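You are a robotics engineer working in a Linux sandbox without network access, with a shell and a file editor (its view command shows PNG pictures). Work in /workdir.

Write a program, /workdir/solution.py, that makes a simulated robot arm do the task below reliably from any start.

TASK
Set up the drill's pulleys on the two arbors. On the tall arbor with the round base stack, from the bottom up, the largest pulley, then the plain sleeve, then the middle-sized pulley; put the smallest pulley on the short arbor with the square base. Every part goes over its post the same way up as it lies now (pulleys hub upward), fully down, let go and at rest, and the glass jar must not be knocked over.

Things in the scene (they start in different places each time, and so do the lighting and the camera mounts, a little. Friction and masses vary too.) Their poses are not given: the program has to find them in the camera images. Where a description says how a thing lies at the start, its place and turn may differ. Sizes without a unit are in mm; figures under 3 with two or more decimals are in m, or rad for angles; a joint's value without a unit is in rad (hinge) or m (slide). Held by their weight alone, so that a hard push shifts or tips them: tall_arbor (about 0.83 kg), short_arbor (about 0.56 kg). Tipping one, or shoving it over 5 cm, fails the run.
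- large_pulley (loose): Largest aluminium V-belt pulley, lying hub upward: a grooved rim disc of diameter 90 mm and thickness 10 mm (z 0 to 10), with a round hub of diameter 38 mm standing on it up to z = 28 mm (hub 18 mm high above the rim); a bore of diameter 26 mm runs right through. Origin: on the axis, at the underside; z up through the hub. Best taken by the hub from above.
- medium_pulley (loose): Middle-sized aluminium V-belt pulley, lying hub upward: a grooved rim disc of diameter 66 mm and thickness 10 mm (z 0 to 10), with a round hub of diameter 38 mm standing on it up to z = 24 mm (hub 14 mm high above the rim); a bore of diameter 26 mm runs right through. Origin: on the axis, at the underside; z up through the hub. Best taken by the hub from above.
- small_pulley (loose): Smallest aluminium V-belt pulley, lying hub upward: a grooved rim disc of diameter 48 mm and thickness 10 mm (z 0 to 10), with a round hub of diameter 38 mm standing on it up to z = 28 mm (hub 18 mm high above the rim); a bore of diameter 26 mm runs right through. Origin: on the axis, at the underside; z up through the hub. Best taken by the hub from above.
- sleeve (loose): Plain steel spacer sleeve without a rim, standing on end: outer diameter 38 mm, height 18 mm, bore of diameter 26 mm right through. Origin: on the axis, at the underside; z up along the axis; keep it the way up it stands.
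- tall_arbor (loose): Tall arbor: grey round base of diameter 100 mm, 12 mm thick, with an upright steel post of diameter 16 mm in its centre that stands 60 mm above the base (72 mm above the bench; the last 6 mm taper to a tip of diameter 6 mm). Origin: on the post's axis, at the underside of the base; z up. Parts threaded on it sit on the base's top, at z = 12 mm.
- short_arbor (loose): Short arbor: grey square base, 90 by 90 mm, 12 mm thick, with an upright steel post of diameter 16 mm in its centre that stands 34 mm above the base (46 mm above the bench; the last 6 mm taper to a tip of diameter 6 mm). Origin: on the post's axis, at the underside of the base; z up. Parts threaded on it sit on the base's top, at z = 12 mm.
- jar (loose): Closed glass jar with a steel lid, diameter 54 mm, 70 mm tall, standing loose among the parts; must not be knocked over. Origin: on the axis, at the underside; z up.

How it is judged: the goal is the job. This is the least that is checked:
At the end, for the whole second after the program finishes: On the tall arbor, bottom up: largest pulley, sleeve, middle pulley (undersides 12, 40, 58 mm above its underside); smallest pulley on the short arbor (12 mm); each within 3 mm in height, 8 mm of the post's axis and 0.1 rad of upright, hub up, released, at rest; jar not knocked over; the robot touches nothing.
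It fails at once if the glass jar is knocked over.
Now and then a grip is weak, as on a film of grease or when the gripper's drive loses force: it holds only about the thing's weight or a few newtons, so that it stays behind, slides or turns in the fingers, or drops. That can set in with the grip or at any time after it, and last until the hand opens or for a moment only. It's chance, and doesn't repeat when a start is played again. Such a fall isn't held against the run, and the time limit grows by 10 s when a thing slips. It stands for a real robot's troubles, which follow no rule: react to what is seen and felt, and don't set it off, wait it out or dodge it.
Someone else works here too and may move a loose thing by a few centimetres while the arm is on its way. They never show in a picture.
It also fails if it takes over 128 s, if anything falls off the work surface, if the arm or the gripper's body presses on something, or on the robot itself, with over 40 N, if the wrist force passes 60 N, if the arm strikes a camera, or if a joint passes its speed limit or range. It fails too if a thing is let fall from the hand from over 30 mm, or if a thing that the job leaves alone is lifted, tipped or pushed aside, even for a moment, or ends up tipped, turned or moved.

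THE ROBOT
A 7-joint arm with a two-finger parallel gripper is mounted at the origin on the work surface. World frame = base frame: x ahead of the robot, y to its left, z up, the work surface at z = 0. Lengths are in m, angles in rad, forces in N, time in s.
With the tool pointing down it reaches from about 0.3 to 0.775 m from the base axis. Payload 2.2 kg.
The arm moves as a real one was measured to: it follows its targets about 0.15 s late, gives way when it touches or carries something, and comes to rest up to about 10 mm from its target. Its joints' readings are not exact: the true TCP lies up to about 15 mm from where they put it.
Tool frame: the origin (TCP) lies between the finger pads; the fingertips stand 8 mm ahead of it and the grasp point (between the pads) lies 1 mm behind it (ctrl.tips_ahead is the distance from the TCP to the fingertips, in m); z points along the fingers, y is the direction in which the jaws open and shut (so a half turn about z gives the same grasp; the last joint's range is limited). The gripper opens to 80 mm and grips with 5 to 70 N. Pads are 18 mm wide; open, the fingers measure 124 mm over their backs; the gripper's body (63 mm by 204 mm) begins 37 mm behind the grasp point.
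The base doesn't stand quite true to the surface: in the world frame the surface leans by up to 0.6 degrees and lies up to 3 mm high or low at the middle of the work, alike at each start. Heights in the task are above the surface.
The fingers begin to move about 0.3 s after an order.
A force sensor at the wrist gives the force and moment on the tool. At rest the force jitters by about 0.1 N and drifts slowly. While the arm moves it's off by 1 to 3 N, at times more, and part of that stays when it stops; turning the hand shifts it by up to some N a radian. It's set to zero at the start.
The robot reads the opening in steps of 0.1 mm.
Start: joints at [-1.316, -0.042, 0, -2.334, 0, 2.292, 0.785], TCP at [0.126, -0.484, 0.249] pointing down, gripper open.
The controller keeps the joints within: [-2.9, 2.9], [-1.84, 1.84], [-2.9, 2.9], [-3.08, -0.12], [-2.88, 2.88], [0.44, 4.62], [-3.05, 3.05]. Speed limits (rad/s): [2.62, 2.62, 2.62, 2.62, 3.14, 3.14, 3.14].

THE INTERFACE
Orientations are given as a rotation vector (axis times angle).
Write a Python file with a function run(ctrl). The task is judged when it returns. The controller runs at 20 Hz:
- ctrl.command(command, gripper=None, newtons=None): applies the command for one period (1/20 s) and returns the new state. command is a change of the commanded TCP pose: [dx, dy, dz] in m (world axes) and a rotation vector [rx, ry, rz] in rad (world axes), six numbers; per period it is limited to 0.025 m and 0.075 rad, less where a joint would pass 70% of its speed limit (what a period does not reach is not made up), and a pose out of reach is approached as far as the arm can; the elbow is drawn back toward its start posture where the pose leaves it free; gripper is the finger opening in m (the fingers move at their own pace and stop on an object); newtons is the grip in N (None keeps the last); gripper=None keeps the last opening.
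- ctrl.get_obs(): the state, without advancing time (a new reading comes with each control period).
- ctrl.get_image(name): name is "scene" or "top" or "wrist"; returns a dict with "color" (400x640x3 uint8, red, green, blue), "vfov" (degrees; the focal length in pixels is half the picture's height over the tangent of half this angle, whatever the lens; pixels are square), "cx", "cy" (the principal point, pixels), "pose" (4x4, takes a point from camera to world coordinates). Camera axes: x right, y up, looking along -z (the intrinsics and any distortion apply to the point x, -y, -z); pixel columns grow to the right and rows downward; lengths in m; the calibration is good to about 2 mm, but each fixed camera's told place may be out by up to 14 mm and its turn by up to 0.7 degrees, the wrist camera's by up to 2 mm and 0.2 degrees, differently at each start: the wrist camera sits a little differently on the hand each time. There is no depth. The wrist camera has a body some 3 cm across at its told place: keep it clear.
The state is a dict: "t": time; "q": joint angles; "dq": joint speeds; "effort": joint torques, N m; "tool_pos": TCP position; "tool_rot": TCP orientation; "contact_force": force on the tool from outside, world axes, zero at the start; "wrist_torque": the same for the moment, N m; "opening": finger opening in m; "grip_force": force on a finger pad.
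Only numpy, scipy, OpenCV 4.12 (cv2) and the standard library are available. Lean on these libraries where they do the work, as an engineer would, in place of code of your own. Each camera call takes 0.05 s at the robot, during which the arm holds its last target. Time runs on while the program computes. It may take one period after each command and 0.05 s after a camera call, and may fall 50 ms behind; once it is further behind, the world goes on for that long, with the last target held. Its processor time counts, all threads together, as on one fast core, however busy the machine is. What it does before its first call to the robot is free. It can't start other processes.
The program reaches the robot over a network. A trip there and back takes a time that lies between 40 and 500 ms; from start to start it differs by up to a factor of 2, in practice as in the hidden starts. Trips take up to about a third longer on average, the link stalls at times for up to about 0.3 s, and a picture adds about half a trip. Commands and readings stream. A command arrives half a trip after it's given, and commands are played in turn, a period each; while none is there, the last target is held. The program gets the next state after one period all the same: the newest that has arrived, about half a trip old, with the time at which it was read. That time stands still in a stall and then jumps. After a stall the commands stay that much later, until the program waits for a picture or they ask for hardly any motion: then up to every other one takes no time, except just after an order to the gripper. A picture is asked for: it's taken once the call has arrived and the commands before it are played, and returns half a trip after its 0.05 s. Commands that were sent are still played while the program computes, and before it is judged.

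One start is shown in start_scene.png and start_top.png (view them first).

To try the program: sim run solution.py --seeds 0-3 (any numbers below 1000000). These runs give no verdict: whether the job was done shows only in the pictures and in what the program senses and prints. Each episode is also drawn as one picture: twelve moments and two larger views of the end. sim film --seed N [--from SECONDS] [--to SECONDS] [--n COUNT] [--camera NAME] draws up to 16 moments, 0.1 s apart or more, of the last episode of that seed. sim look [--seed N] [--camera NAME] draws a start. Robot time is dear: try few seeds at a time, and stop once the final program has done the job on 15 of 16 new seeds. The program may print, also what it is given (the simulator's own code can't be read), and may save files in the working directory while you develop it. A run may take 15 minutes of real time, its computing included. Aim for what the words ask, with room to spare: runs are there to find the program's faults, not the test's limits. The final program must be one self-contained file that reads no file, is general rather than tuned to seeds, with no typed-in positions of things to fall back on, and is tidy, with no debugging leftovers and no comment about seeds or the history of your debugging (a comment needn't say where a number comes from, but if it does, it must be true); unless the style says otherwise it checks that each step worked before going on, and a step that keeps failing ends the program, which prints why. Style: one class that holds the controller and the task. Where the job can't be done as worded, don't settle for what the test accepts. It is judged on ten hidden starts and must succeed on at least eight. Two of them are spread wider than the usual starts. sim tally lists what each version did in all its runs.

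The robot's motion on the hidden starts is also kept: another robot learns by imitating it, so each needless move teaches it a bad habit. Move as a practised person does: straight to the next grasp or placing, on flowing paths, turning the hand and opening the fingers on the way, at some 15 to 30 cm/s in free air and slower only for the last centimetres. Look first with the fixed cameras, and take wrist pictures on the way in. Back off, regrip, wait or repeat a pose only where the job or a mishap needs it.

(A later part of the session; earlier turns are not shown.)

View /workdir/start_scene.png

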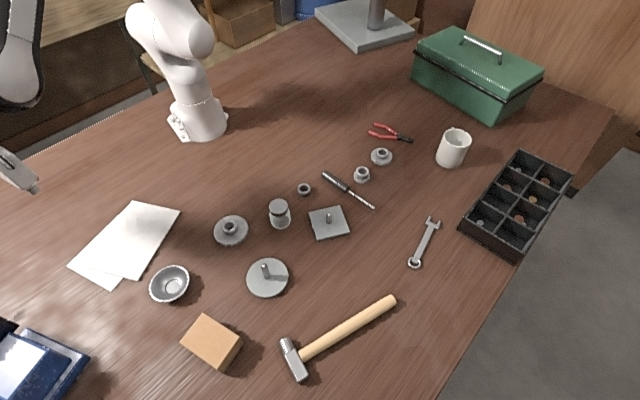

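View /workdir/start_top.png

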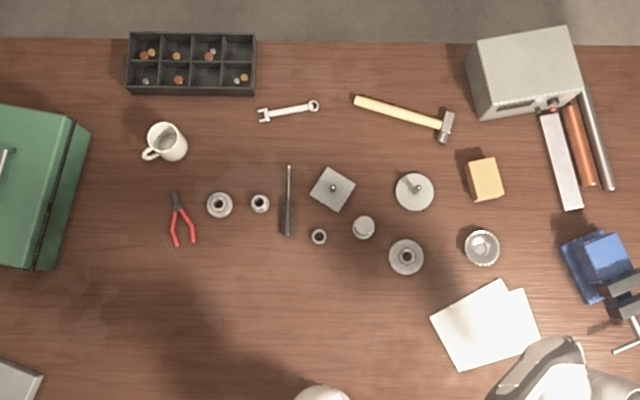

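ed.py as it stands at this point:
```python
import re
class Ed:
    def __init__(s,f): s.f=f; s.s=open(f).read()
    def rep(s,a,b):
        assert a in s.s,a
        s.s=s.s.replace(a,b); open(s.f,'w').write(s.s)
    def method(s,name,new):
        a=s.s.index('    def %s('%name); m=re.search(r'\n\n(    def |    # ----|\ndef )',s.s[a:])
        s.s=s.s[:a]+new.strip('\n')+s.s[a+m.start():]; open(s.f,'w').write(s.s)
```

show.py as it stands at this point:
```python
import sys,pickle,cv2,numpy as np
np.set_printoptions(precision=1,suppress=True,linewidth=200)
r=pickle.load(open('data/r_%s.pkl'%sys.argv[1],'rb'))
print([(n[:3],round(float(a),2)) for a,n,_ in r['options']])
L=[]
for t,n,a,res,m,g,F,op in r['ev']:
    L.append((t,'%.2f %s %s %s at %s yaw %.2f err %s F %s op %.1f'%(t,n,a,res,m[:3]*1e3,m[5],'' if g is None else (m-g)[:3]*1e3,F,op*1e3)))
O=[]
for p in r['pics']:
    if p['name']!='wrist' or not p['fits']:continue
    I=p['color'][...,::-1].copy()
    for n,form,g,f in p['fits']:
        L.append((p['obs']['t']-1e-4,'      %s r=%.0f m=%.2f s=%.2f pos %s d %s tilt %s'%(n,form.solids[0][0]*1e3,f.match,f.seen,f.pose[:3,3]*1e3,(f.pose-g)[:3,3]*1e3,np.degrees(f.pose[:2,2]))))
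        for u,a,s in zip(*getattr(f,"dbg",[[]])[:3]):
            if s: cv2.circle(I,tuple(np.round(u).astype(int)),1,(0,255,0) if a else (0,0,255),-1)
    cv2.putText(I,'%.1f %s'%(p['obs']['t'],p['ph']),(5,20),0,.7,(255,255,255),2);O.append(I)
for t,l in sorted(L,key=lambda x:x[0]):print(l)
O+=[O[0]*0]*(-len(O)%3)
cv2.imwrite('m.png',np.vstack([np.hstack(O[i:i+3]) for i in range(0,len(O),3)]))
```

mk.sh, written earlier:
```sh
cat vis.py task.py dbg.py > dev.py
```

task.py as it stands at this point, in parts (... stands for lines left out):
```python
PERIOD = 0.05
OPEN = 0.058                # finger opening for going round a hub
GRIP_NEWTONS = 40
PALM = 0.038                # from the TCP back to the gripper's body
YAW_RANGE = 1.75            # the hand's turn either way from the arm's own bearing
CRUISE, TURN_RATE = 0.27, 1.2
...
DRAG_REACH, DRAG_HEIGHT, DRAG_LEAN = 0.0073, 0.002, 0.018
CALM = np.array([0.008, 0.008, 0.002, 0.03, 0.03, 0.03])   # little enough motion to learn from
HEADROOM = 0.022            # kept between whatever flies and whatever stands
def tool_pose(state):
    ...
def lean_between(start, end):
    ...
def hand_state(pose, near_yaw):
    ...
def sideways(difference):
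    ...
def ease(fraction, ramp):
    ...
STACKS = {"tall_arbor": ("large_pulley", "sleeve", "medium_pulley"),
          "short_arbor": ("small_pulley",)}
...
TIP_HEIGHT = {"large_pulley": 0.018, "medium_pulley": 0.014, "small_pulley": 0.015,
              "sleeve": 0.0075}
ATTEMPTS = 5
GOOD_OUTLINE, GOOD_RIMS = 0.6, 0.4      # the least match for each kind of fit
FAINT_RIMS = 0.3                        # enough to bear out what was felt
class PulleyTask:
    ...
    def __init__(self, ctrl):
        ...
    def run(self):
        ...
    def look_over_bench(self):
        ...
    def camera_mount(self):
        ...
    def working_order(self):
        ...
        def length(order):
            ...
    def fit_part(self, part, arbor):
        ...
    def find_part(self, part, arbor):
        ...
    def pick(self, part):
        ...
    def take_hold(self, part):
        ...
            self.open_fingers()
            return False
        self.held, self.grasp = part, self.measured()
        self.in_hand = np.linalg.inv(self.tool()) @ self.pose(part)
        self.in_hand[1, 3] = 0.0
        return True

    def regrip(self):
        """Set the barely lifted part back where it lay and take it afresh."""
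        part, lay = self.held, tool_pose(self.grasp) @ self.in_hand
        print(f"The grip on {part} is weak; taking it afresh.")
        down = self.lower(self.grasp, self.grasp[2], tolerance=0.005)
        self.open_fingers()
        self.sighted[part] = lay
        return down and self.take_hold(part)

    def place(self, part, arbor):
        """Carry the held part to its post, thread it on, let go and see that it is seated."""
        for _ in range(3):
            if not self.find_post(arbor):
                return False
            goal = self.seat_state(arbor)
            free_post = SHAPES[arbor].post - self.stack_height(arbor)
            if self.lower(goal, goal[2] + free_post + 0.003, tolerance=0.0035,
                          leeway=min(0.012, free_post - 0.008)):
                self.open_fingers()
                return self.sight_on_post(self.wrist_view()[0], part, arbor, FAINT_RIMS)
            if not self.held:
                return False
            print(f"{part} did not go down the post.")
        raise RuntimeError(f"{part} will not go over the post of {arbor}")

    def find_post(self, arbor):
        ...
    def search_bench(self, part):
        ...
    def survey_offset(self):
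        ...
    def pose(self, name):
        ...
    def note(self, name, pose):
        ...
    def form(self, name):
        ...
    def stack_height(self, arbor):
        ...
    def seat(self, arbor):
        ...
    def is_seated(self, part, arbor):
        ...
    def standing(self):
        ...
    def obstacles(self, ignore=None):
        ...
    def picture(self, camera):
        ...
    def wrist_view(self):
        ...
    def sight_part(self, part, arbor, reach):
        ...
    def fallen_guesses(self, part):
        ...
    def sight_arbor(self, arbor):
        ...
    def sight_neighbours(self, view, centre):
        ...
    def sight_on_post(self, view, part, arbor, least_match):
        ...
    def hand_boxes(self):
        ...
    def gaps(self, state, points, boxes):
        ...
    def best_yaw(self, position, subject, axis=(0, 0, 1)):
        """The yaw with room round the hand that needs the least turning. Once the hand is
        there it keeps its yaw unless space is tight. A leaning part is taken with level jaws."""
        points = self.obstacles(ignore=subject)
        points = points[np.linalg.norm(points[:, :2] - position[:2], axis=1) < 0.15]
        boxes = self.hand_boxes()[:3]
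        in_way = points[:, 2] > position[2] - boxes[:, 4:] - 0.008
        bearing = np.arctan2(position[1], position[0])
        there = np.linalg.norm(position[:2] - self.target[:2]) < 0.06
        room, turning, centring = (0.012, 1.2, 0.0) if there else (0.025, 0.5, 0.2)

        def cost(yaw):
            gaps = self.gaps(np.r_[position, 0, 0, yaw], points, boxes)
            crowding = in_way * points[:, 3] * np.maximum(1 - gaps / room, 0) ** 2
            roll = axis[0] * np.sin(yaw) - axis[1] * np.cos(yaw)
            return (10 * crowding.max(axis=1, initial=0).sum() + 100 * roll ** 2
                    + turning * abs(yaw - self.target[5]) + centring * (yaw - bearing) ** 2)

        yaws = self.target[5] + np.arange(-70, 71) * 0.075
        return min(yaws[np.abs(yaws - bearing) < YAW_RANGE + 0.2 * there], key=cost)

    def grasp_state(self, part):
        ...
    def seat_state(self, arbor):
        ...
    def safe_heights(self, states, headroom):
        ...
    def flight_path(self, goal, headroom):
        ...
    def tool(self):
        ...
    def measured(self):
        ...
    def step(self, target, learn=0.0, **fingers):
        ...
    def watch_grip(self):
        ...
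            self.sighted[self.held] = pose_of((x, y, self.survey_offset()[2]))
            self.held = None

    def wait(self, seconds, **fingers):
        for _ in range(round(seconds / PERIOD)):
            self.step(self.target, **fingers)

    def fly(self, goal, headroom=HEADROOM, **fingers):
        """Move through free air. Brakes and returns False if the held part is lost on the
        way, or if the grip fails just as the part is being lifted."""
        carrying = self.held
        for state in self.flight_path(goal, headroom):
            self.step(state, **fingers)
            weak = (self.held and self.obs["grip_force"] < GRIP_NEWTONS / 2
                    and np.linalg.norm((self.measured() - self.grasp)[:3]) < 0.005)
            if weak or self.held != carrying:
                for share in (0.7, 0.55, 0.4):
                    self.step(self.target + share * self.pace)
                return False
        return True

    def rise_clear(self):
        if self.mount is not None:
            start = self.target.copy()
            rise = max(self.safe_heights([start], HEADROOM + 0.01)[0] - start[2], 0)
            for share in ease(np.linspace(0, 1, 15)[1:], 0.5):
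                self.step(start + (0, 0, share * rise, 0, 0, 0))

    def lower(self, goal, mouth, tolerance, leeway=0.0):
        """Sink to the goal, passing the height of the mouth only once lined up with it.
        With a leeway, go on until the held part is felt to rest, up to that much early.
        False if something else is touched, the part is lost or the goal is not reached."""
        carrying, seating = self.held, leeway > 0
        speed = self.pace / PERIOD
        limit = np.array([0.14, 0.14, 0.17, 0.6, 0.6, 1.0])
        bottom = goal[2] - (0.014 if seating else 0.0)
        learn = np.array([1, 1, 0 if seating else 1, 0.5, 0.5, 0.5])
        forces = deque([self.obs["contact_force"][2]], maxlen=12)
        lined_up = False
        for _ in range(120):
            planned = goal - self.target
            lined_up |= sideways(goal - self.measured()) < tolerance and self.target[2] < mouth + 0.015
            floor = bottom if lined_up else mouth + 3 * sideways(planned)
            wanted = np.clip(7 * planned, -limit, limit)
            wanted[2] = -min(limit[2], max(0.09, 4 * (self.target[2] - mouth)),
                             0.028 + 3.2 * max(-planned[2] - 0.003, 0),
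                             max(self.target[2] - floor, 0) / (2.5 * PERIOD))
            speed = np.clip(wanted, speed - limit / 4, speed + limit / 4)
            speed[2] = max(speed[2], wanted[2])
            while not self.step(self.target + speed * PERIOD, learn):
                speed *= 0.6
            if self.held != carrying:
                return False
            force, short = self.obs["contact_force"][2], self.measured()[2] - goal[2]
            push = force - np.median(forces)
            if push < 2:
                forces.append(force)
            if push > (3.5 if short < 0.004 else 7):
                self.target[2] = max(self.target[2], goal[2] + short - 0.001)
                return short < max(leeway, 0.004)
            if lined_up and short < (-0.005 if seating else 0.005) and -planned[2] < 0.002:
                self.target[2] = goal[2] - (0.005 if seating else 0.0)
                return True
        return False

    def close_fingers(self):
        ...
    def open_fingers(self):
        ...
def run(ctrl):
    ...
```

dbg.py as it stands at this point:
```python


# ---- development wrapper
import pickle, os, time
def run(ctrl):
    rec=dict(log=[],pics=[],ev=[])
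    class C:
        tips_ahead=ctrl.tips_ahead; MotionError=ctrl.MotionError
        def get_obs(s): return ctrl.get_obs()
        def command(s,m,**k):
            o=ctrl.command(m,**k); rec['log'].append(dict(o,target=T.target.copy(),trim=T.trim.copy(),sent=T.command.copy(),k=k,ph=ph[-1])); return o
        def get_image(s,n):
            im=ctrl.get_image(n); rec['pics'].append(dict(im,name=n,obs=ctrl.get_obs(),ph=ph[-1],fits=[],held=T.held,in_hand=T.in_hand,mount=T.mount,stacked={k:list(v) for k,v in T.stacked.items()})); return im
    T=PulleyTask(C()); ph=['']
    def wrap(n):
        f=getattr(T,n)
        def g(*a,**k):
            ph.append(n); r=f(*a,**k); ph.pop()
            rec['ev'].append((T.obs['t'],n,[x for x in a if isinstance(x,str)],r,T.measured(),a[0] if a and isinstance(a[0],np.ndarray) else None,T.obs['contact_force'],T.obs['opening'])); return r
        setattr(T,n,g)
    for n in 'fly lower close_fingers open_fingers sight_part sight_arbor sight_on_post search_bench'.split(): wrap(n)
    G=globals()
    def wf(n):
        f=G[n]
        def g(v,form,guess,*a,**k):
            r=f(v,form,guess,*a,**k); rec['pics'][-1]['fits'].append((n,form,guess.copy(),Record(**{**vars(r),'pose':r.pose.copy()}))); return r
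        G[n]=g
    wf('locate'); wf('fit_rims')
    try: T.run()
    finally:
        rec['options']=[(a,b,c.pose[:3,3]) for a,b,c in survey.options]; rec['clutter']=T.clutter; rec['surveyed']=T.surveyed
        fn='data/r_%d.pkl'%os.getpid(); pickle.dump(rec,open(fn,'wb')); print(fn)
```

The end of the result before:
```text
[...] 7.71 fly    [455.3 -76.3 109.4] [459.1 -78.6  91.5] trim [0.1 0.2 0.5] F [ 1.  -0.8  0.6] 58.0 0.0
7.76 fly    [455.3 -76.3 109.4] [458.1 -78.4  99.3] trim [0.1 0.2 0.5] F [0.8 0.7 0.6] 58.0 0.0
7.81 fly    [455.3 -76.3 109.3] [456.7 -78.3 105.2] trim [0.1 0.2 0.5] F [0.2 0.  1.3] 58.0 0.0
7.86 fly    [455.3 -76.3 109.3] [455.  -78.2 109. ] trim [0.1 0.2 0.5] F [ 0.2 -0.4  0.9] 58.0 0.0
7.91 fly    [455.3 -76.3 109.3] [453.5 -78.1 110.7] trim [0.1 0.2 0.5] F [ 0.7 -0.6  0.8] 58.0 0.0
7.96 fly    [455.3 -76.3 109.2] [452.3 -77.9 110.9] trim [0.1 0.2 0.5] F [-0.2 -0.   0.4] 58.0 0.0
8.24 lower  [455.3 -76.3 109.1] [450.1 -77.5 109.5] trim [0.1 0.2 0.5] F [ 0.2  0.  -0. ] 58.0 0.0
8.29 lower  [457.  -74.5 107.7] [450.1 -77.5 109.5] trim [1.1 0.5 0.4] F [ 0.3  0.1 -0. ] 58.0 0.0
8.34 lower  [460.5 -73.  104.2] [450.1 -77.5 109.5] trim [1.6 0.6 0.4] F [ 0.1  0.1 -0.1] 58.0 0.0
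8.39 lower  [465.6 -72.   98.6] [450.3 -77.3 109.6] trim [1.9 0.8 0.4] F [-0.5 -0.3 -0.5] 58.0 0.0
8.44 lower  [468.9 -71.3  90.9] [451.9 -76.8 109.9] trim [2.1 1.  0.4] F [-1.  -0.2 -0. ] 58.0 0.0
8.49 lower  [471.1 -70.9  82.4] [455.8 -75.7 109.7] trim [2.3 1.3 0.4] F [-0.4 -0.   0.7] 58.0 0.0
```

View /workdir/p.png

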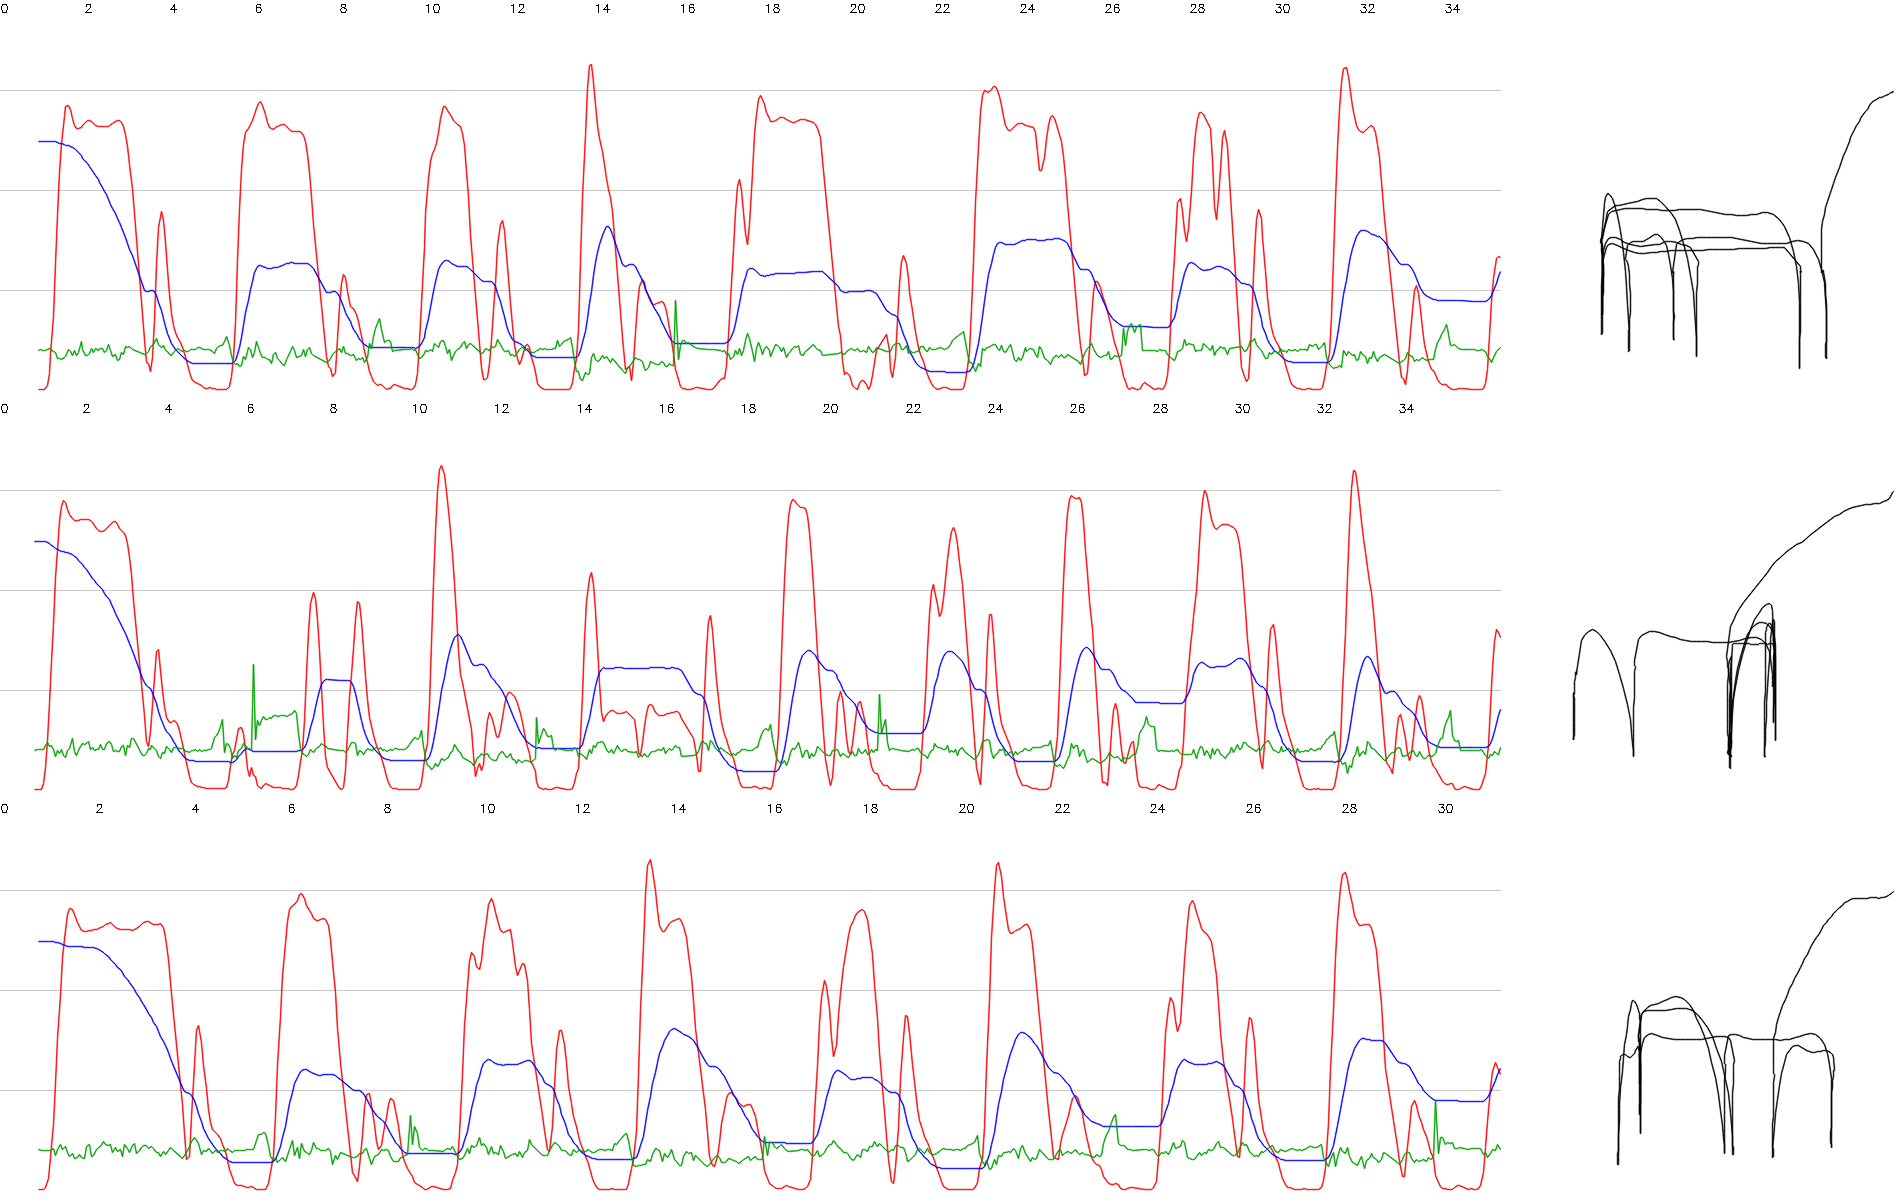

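```bash
cd /workdir; python3 - <<'E'
from ed import Ed
e=Ed('task.py')
e.rep("        in_way = points[:, 2] > position[2] - boxes[:, 4:] - 0.008\n","        over = 2 * (position[2] - boxes[:, 4:] - points[:, 2])\n")
e.rep('''            gaps = self.gaps(np.r_[position, 0, 0, yaw], points, boxes)
            crowding = in_way * points[:, 3] * np.maximum(1 - gaps / room, 0) ** 2
''','''            gaps = np.maximum(self.gaps(np.r_[position, 0, 0, yaw], points, boxes), over)
            crowding = points[:, 3] * np.maximum(1 - gaps / room, 0) ** 2
''')
e.method('fly','''
    def fly(self, goal, headroom=HEADROOM, **fingers):
        """Move through free air. Gives up, returning False, if the grip fails before the
        held part has left the bench or if the part is lost on the way."""
        carrying = self.held
        for state in self.flight_path(goal, headroom):
            self.step(state, **fingers)
            if self.held != carrying:
                for share in (0.7, 0.55, 0.4):
                    self.step(self.target + share * self.pace)
                return False
            if (carrying and self.obs["grip_force"] < GRIP_NEWTONS / 2
                    and np.linalg.norm((state - self.grasp)[:3]) < 0.018):
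                return False
        return True
''')
e.method('regrip','''
    def regrip(self):
        """Call off the lift, let go and take the part afresh where it lies."""
        part = self.held
        print(f"The grip on {part} is weak; taking it afresh.")
        self.step(self.grasp)
        self.open_fingers()
        self.sighted[part] = tool_pose(self.grasp) @ self.in_hand
        return self.lower(self.grasp, self.grasp[2], tolerance=0.005) and self.take_hold(part)
''')
e.rep('''            if self.held != carrying:
                return False
            force''','''            if self.held != carrying:
                self.target[2] = self.measured()[2] + 0.005
                return False
            force''')
e.rep("tolerance=0.0035","tolerance=0.0045")
E
python3 - <<'E'
s=open('/workdir/dbg.py').read()
s=s.replace("            o=ctrl.command(m,**k);","""            if DROP and T.held and T.held not in dropped and ph[-1]=='fly':
                cnt[0]+=1
                if DROP(T,cnt[0]): dropped.add(T.held); cnt[0]=0; cnt[1]=6; print('TEST DROP',T.held,T.obs['t'])
            if cnt[1]>0: cnt[1]-=1; k=dict(k,gripper=.043 if cnt[1] else 0.0)
            o=ctrl.command(m,**k);""").replace("def run(ctrl):\n","DROP=None\ndef run(ctrl):\n    dropped=set();cnt=[0,0]\n")
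open('/workdir/dbg.py','w').write(s)
E
sh mk.sh; sed 's/^DROP=None/DROP=lambda T,n: n>14/' dev.py > drop.py; sim run drop.py --seeds 7
```

```text
seed 7: ran (55.98 s, 0.87 s of it while the program computed)
  peaks (forces smoothed over 0.04 s; joint_speed as a share of its limit): {'wrist_N': 6.61, 'joint_speed': 0.46}
  printed:
    TEST DROP large_pulley 6.8917
    large_pulley slipped out of the fingers.
    TEST DROP sleeve 19.9417
    sleeve slipped out of the fingers.
    TEST DROP small_pulley 31.95
    small_pulley slipped out of the fingers.
    TEST DROP medium_pulley 45.725
    medium_pulley slipped out of the fingers.
    All four parts are seated.
    data/r_21147.pkl
seed 7 drawn, picture: /workdir/pics/film_15_7.png
1 run
```

```bash
cd /workdir; python3 show.py 21147|grep -v "m=0.0" | cut -c1-130
```

View /workdir/pics/film_15_7.png

```text
[('lar', 1.11), ('lar', 0.65), ('med', 1.15), ('sma', 1.13), ('sma', 0.4), ('sle', 1.03), ('tal', 1.37), ('tal', 0.38), ('tal', 0.
4.36 fly [] True at [604.4 197.  130.8] yaw -0.94 err [-11.6  -6.1  23.7] F [0.5 1.5 0. ] op 58.0
      locate r=45 m=0.86 s=1.00 pos [623.1 199.9   8.5] d [ 7.2 -3.2  7.4] tilt [-1.2  0.3]
4.49 sight_part ['large_pulley', 'tall_arbor'] True at [612.7 204.8 113.2] yaw -0.94 err  F [ 0.5  0.9 -0.6] op 58.0
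5.49 lower [] True at [624.8 199.2  38.4] yaw -0.94 err [ 1.7 -0.7  3.9] F [-0.1  0.4 -0.4] op 58.0
6.19 close_fingers [] True at [625.2 200.4  33.4] yaw -0.95 err  F [-1.  -0.4  2.4] op 37.4
7.84 fly [] False at [641.3 -35.  137.1] yaw -0.95 err [-2.6 -3.4  5.4] F [ 0.5 -1.  -0.6] op 13.2
8.54 fly [] True at [643.9 -24.1 121.9] yaw -1.14 err [ 2.9 -2.6 12.2] F [-1.1  0.9  0.2] op 30.3
      locate r=45 m=0.68 s=0.74 pos [667.   26.5  15.8] d [26.  48.  12.1] tilt [ 2.7 11. ]
      locate r=45 m=0.68 s=0.74 pos [667.   26.5  15.8] d [26.  48.  12.1] tilt [ 2.7 11. ]
      locate r=45 m=0.45 s=0.99 pos [644.3 -39.8  30.6] d [  3.3 -18.3  13.6] tilt [-11.6  -6.2]
      locate r=45 m=0.49 s=0.99 pos [644.1 -39.2  24. ] d [  3.1 -17.7   7. ] tilt [  1.6 -23.3]
      locate r=45 m=0.69 s=0.74 pos [667.   26.4  15.9] d [26.  47.9 -1.1] tilt [ 2.7 11.1]
      locate r=45 m=0.68 s=0.74 pos [667.   26.5  15.9] d [26.  48.  -1.1] tilt [ 2.7 11.1]
      locate r=45 m=0.44 s=1.00 pos [644.3 -40.   29.9] d [  3.3 -18.5  12.9] tilt [-10.6  -3.7]
      locate r=45 m=0.45 s=0.99 pos [644.3 -39.9  30.1] d [  3.3 -18.4  13.1] tilt [-10.9  -4.7]
      fit_rims r=45 m=0.17 s=1.00 pos [642.3 -29.6  17. ] d [-1.   1.3  0.3] tilt [0. 0.]
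      locate r=50 m=0.78 s=1.00 pos [643.3 -34.3   6.1] d [-0.1 -3.4  1.4] tilt [0. 0.]
8.68 sight_on_post ['large_pulley', 'tall_arbor'] False at [643.2 -22.  114.9] yaw -1.19 err  F [-0.1  0.4  0. ] op 43.6
8.68 sight_part ['large_pulley', 'tall_arbor'] True at [643.2 -22.  114.9] yaw -1.19 err  F [-0.1  0.4  0. ] op 43.6
9.71 fly [] True at [660.3  33.  111.4] yaw -1.52 err [-7.9  1.5 10. ] F [-0.   1.8 -0. ] op 58.0
      locate r=45 m=0.69 s=0.99 pos [668.2  28.2  16.9] d [1.2 1.8 1. ] tilt [ 2.5 10.9]
      locate r=50 m=0.67 s=0.70 pos [644.6 -32.6   7. ] d [1.3 1.7 0.9] tilt [0. 0.]
9.84 sight_part ['large_pulley'] True at [667.   37.9 103.1] yaw -1.58 err  F [ 0.3  1.4 -0.1] op 58.0
10.69 lower [] True at [668.8  32.   46.2] yaw -1.62 err [-0.6 -1.2  3.8] F [-0.7  0.3  0.2] op 58.0
11.34 close_fingers [] True at [671.9  33.2  42.9] yaw -1.62 err  F [ 0.1 -0.2  0.2] op 37.7
12.54 fly [] True at [661.7   2.7 146.7] yaw -1.53 err [18.4 37.2 12. ] F [-0.5 -0.1 -1.6] op 37.7
      fit_rims r=45 m=0.50 s=1.00 pos [649.2 -41.6 103.5] d [-0.7  1.6 -3. ] tilt [1.1 4.8]
      locate r=50 m=1.00 s=0.31 pos [643.3 -34.4   7.1] d [ 0.  -0.1  0.9] tilt [0. 0.]
12.88 sight_arbor ['tall_arbor'] True at [649.5 -44.6 129.4] yaw -1.36 err  F [-1.5 -1.1 -1.5] op 37.7
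14.53 lower [] True at [645.6 -36.3  45.4] yaw -1.32 err [ 1.6 -0.1 -3.2] F [-1.   0.   2.1] op 37.7
15.03 open_fingers [] None at [646.2 -36.3  45.1] yaw -1.32 err  F [-0.3 -0.1 -0.3] op 47.7
      fit_rims r=45 m=0.38 s=1.00 pos [645.4 -34.8  18.3] d [ 0.4 -0.2 -0.8] tilt [0. 0.]
15.17 sight_on_post ['large_pulley', 'tall_arbor'] True at [646.1 -36.3  45. ] yaw -1.32 err  F [-0.1 -0.  -0.2] op 57.1
17.37 fly [] True at [446.4 228.3 113.1] yaw -1.23 err [11.  -7.6 12.2] F [0.3 0.7 0.6] op 58.0
      locate r=19 m=0.92 s=1.00 pos [438.6 240.5   7. ] d [3.1 4.7 1.6] tilt [-1.1  0.9]
17.54 sight_part ['sleeve', 'tall_arbor'] True at [436.6 238.7 107. ] yaw -1.23 err  F [-0.7  1.  -0. ] op 58.0
18.54 lower [] True at [440.  241.2  27.3] yaw -1.24 err [1.5 0.6 4.8] F [-0.1  0.4  0.1] op 58.0
19.24 close_fingers [] True at [440.  241.   22.7] yaw -1.24 err  F [-0.3 -0.1  1.4] op 37.4
20.89 fly [] False at [584.2  31.5 150.6] yaw -1.26 err [-59.1  66.   25.8] F [-0.6  1.7  0.3] op 13.2
21.74 fly [] True at [567.   70.7 114. ] yaw -0.90 err [13.6 -3.3 12.6] F [ 0.2 -0.1 -1.6] op 45.3
      locate r=19 m=0.75 s=1.00 pos [518.  110.7   5.1] d [-35.4  36.7  -0.8] tilt [-0.7  0.5]
21.88 sight_part ['sleeve', 'tall_arbor'] True at [558.4  75.6 104.9] yaw -0.84 err  F [-0.5  0.5  0.5] op 56.4
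22.52 fly [] True at [531.  106.3  87.2] yaw -0.93 err [13.1 -4.3  6.6] F [-0.4  0.   1.1] op 58.0
      locate r=19 m=0.90 s=1.00 pos [518.4 112.2   6.1] d [0.4 1.5 0.9] tilt [-0.6  0.9]
22.65 sight_part ['sleeve'] True at [523.5 114.6  81.6] yaw -0.97 err  F [ 0.2  0.9 -0.5] op 58.0
23.50 lower [] True at [517.6 112.3  25.8] yaw -1.02 err [-0.8  0.1  4.2] F [-0.1 -0.1 -0.8] op 58.0
24.15 close_fingers [] True at [519.6 112.6  22.1] yaw -1.02 err  F [-0.2 -0.1  0.3] op 37.7
25.65 fly [] True at [633.3 -31.5 140.5] yaw -1.03 err [-10.1   3.2  15.4] F [ 0.3 -2.1  0.5] op 37.7
      fit_rims r=19 m=0.57 s=1.00 pos [637.6 -34.1 116.7] d [-1.7  2.  -3.1] tilt [-2.   1.6]
      locate r=50 m=1.00 s=0.79 pos [643.2 -34.2   6.6] d [-0.1  0.2 -0.5] tilt [0. 0.]
25.78 sight_arbor ['tall_arbor'] True at [643.1 -38.6 128.8] yaw -1.03 err  F [ 0.1 -0.2 -0.5] op 37.7
27.03 lower [] True at [646.8 -36.5  62.6] yaw -1.02 err [ 1.7 -0.  -3. ] F [-1.1 -0.   3.9] op 37.7
27.53 open_fingers [] None at [647.1 -36.3  62.2] yaw -1.02 err  F [-0.2  0.  -0.1] op 48.5
      fit_rims r=19 m=0.52 s=1.00 pos [645.3 -34.1  45. ] d [ 0.5  0.2 -1.6] tilt [0. 0.]
27.67 sight_on_post ['sleeve', 'tall_arbor'] True at [647.1 -36.2  62. ] yaw -1.02 err  F [-0.  0. -0.] op 57.2
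29.47 fly [] True at [431.4 100.  117.6] yaw -1.01 err [13.4 -2.7  8.5] F [-0.2  1.4  1.5] op 58.0
      locate r=24 m=0.89 s=1.00 pos [418.6 105.8   4.4] d [ 0.6  3.2 -1.7] tilt [-1.4  0.9]
29.60 sight_part ['small_pulley', 'short_arbor'] True at [422.6 103.4 111.2] yaw -1.01 err  F [-1.3 -0.2  0.6] op 58.0
30.60 lower [] True at [419.8 106.1  32. ] yaw -1.02 err [1.2 0.3 4.6] F [ 0.3  0.1 -0.4] op 58.0
31.25 close_fingers [] True at [420.3 106.1  27.5] yaw -1.01 err  F [-0.1  0.   0.4] op 37.8
32.90 fly [] False at [ 566.7 -130.8  132.7] yaw -1.03 err [-93.9 128.2  27.6] F [-0.2  0.5  0.3] op 13.2
34.85 fly [] True at [546.1 -88.  117.4] yaw 0.67 err [ 8.  -1.5  9.3] F [ 0.1  0.1 -0.6] op 58.0
      locate r=24 m=0.92 s=1.00 pos [531.1 -50.4   3.4] d [-7.  36.1 -1.7] tilt [-2.   0.4]
      locate r=27 m=0.91 s=0.36 pos [ 490.1 -141.1    5.2] d [-1.1 -6.3  0.5] tilt [0. 0.]
      locate r=50 m=1.00 s=0.27 pos [642.6 -34.1   5.6] d [-0.6  0.1 -1. ] tilt [0. 0.]
34.98 sight_part ['small_pulley', 'short_arbor'] True at [543.  -86.7 112.8] yaw 0.73 err  F [-0.5 -0.2  0.8] op 58.0
36.33 lower [] True at [531.7 -50.   30.3] yaw 0.79 err [0.6 0.4 3.9] F [-0.3 -0.1 -0.4] op 58.0
36.98 close_fingers [] True at [532.4 -51.2  27.5] yaw 0.79 err  F [-1.2  0.2  2.4] op 37.9
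38.58 fly [] True at [ 649.5 -251.7  123.1] yaw 0.77 err [-11.    6.6  16.9] F [ 0.5 -1.3 -1. ] op 37.9
      fit_rims r=24 m=0.59 s=1.00 pos [ 656.3 -256.7   92.9] d [ 1.5  1.  -1.2] tilt [-2.9 -0.1]
      locate r=45 m=0.97 s=0.69 pos [ 655.5 -266.3    7.1] d [-4.7 -7.8  1.1] tilt [0. 0.]
38.71 sight_arbor ['short_arbor'] True at [ 658.4 -260.1  111.3] yaw 0.77 err  F [ 0.6 -0.8 -0.3] op 37.9
40.31 lower [] True at [ 655.5 -267.6   40.6] yaw 0.78 err [ 1.3 -0.4 -3.8] F [-1.6  0.2  2.9] op 37.9
40.81 open_fingers [] None at [ 656.3 -267.8   40.5] yaw 0.78 err  F [-0.6  0.1 -0.3] op 47.9
      fit_rims r=24 m=0.55 s=1.00 pos [ 657.7 -266.7   16.9] d [ 1.1 -0.  -2.3] tilt [0. 0.]
40.94 sight_on_post ['small_pulley', 'short_arbor'] True at [ 656.3 -267.8   40.5] yaw 0.78 err  F [-0.8 -0.3 -0.2] op 57.1
42.64 fly [] True at [ 551.7 -238.8  117.1] yaw -0.30 err [12.3 -5.9  8.8] F [ 1.1 -0.1 -0.4] op 58.0
      locate r=33 m=0.85 s=1.00 pos [ 536.  -237.4    5.7] d [-3.4 -4.5 -0.6] tilt [-1.1  0.6]
      locate r=27 m=0.96 s=0.24 pos [ 487.6 -141.8    5.2] d [-1.4 -3.8  0.4] tilt [0. 0.]
      locate r=45 m=1.00 s=0.28 pos [ 654.8 -264.6    7.1] d [-0.7  1.8 -0. ] tilt [0. 0.]
42.77 sight_part ['medium_pulley', 'tall_arbor'] True at [ 545.6 -236.8  109.1] yaw -0.36 err  F [-1.1  1.9 -0.7] op 58.0
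44.17 lower [] True at [ 535.4 -236.8   31.2] yaw -0.41 err [-0.6  0.6  3.5] F [ 0.3  0.4 -0.8] op 58.0
45.02 close_fingers [] True at [ 537.6 -236.7   26.3] yaw -0.43 err  F [-0.7  0.   0.4] op 37.7
46.58 fly [] True at [617.8 -70.  155.4] yaw -0.40 err [-26.5 -35.3  26.2] F [ 1.   0.8 -0.1] op 41.3
      locate r=50 m=0.87 s=0.58 pos [643.2 -35.5   6.5] d [ 0.  -1.3 -0.1] tilt [0. 0.]
46.91 sight_arbor ['tall_arbor'] True at [643.9 -32.  134. ] yaw -0.41 err  F [-0.8  1.2  0. ] op 9.9
46.96 lower [] False at [644.8 -32.  129.8] yaw -0.41 err [ 0.5  4.  44.7] F [-0.7 -1.  -1.4] op 4.8
48.41 fly [] True at [623.5 -69.8 124.6] yaw 0.67 err [ 6.3 -0.6 17.5] F [-2.   0.   0.7] op 58.0
      locate r=33 m=0.83 s=0.94 pos [605.4 -97.9  17.1] d [-11.8 -28.7  11.9] tilt [-11.4 -17.4]
      locate r=27 m=0.55 s=0.11 pos [ 490.4 -142.6    4.8] d [ 1.4 -4.6  0.1] tilt [0. 0.]
      locate r=50 m=0.91 s=0.89 pos [643.2 -35.7   4.6] d [ 0.  -0.2 -1.9] tilt [0. 0.]
      locate r=45 m=0.92 s=0.26 pos [ 656.3 -265.7    7.3] d [0.8 0.6 0.2] tilt [0. 0.]
48.54 sight_part ['medium_pulley', 'tall_arbor'] True at [620.3 -70.2 115.5] yaw 0.73 err  F [-0.4 -1.2  0.9] op 58.0
50.31 lower [] True at [ 600.7 -102.7   41.3] yaw 0.94 err [-0.3  1.9  3.7] F [-0.7  0.3  0.1] op 58.0
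51.01 close_fingers [] True at [ 601.7 -105.2   39.4] yaw 0.93 err  F [-0.7 -0.3  0.4] op 37.2
52.21 fly [] True at [641.6 -25.7 144.6] yaw 0.95 err [-2.1  9.4 14.2] F [-0.3  1.7 -2.1] op 37.2
      fit_rims r=33 m=0.63 s=1.00 pos [643.2 -29.1 112.7] d [-1.5 -2.4 -2.8] tilt [-0.8  0.3]
      locate r=50 m=0.89 s=0.54 pos [644.3 -35.7   6.9] d [ 1.1 -0.1  2.3] tilt [0. 0.]
52.34 sight_arbor ['tall_arbor'] True at [645.5 -30.3 132. ] yaw 0.94 err  F [-0.6 -1.1 -2.2] op 37.2
53.29 lower [] True at [647.2 -33.3  90. ] yaw 0.94 err [ 0.8 -0.7 -1.3] F [-1.5 -0.2  3.1] op 37.2
53.79 open_fingers [] None at [648.2 -33.6  89.6] yaw 0.94 err  F [-0.8 -0.3 -0.2] op 47.3
      fit_rims r=33 m=0.62 s=1.00 pos [646.6 -35.9  62.7] d [ 1.7  0.4 -2.2] tilt [0. 0.]
53.92 sight_on_post ['medium_pulley', 'tall_arbor'] True at [648.1 -34.   89.4] yaw 0.94 err  F [-0.6 -0.  -0.2] op 57.0
```

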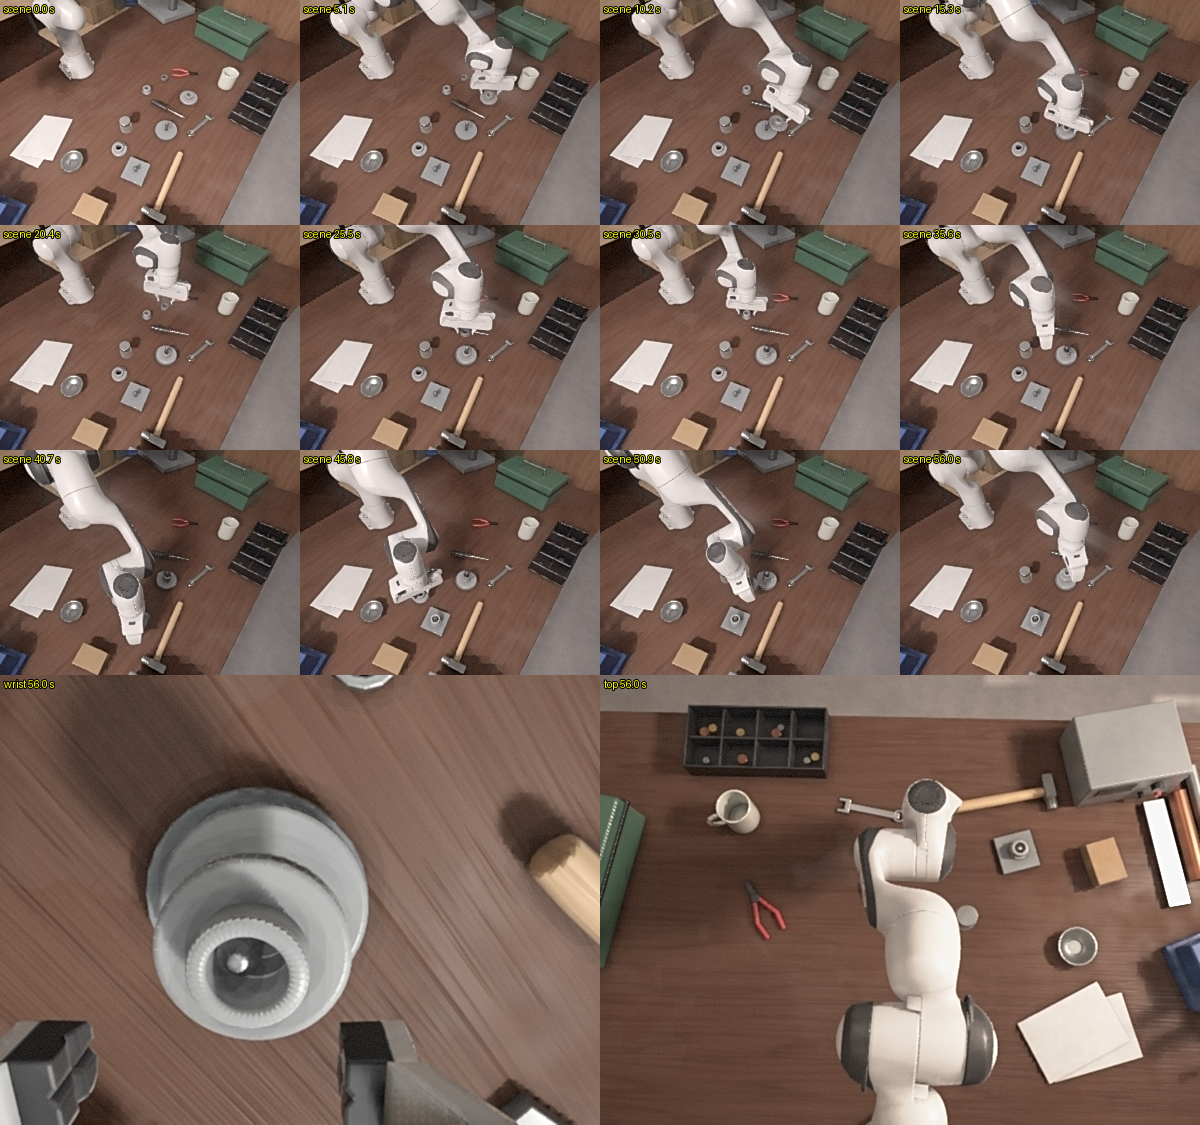

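```bash
cd /workdir; sed -i "s/ and ph\[-1\]=='fly':/:/" dbg.py; sh mk.sh
sed 's/^DROP=None/DROP=lambda T,n: n>3 and np.linalg.norm(T.target[:2]-T.pose("short_arbor" if "small" in T.held else "tall_arbor")[:2,3])<D/; 1i D=0.06' dev.py > drop.py; sed 's/^D=0.06/D=0.012/' drop.py > drop2.py;  sim run drop.py --seeds 8,9; sim run drop2.py --seeds 10
```

```text
seed 8: ran (29.03 s, 1.02 s of it while the program computed)
  peaks (forces smoothed over 0.04 s; joint_speed as a share of its limit): {'wrist_N': 11.2, 'joint_speed': 0.33}; upsets: ['large_pulley was moved 16 mm at 2.5 s']
  printed:
    TEST DROP large_pulley 6.575
    large_pulley slipped out of the fingers.
    The fingers closed to 14 mm, not on large_pulley.
    The fingers closed to 14 mm, not on large_pulley.
    The fingers closed to 15 mm, not on large_pulley.
    The fingers closed to 15 mm, not on large_pulley.
    Stopped: large_pulley is not on tall_arbor after 5 attempts
    data/r_22967.pkl
seed 9: ran (40.74 s, 2.23 s of it while the program computed)
  peaks (forces smoothed over 0.04 s; joint_speed as a share of its limit): {'wrist_N': 39.34, 'joint_speed': 0.57}; upsets: ['large_pulley was moved 22 mm at 7.3 s']
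  printed:
    TEST DROP small_pulley 7.475
    small_pulley slipped out of the fingers.
    TEST DROP large_pulley 13.4833
    large_pulley slipped out of the fingers.
    The fingers closed to 13 mm, not on large_pulley.
    TEST DROP sleeve 24.4833
    sleeve slipped out of the fingers.
    The fingers did not get down round sleeve.
    sleeve is not where it was expected.
    The fingers did not get down round sleeve.
    sleeve is not where it was expected.
    The fingers did not get down round sleeve.
    The fingers did not get down round sleeve.
    Stopped: sleeve is not on tall_arbor after 5 attempts
    data/r_22968.pkl
seed 8 drawn, picture: /workdir/pics/film_17_8.png
seed 9 drawn, picture: /workdir/pics/film_17_9.png
2 run
seed 10: ran (50.91 s, 2.3 s of it while the program computed)
  peaks (forces smoothed over 0.04 s; joint_speed as a share of its limit): {'wrist_N': 4.82, 'joint_speed': 0.39}
  printed:
    TEST DROP large_pulley 6.375
    large_pulley slipped out of the fingers.
    TEST DROP sleeve 12.1417
    sleeve slipped out of the fingers.
    TEST DROP small_pulley 19.8333
    small_pulley slipped out of the fingers.
    TEST DROP medium_pulley 27.3917
    medium_pulley slipped out of the fingers.
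    medium_pulley is not where it was expected.
    The fingers closed to 0 mm, not on medium_pulley.
    The fingers closed to 0 mm, not on medium_pulley.
    The fingers closed to 0 mm, not on medium_pulley.
    The fingers closed to 0 mm, not on medium_pulley.
    Stopped: medium_pulley is not on tall_arbor after 5 attempts
    data/r_27414.pkl
seed 10 drawn, picture: /workdir/pics/film_18_10.png
1 run
```

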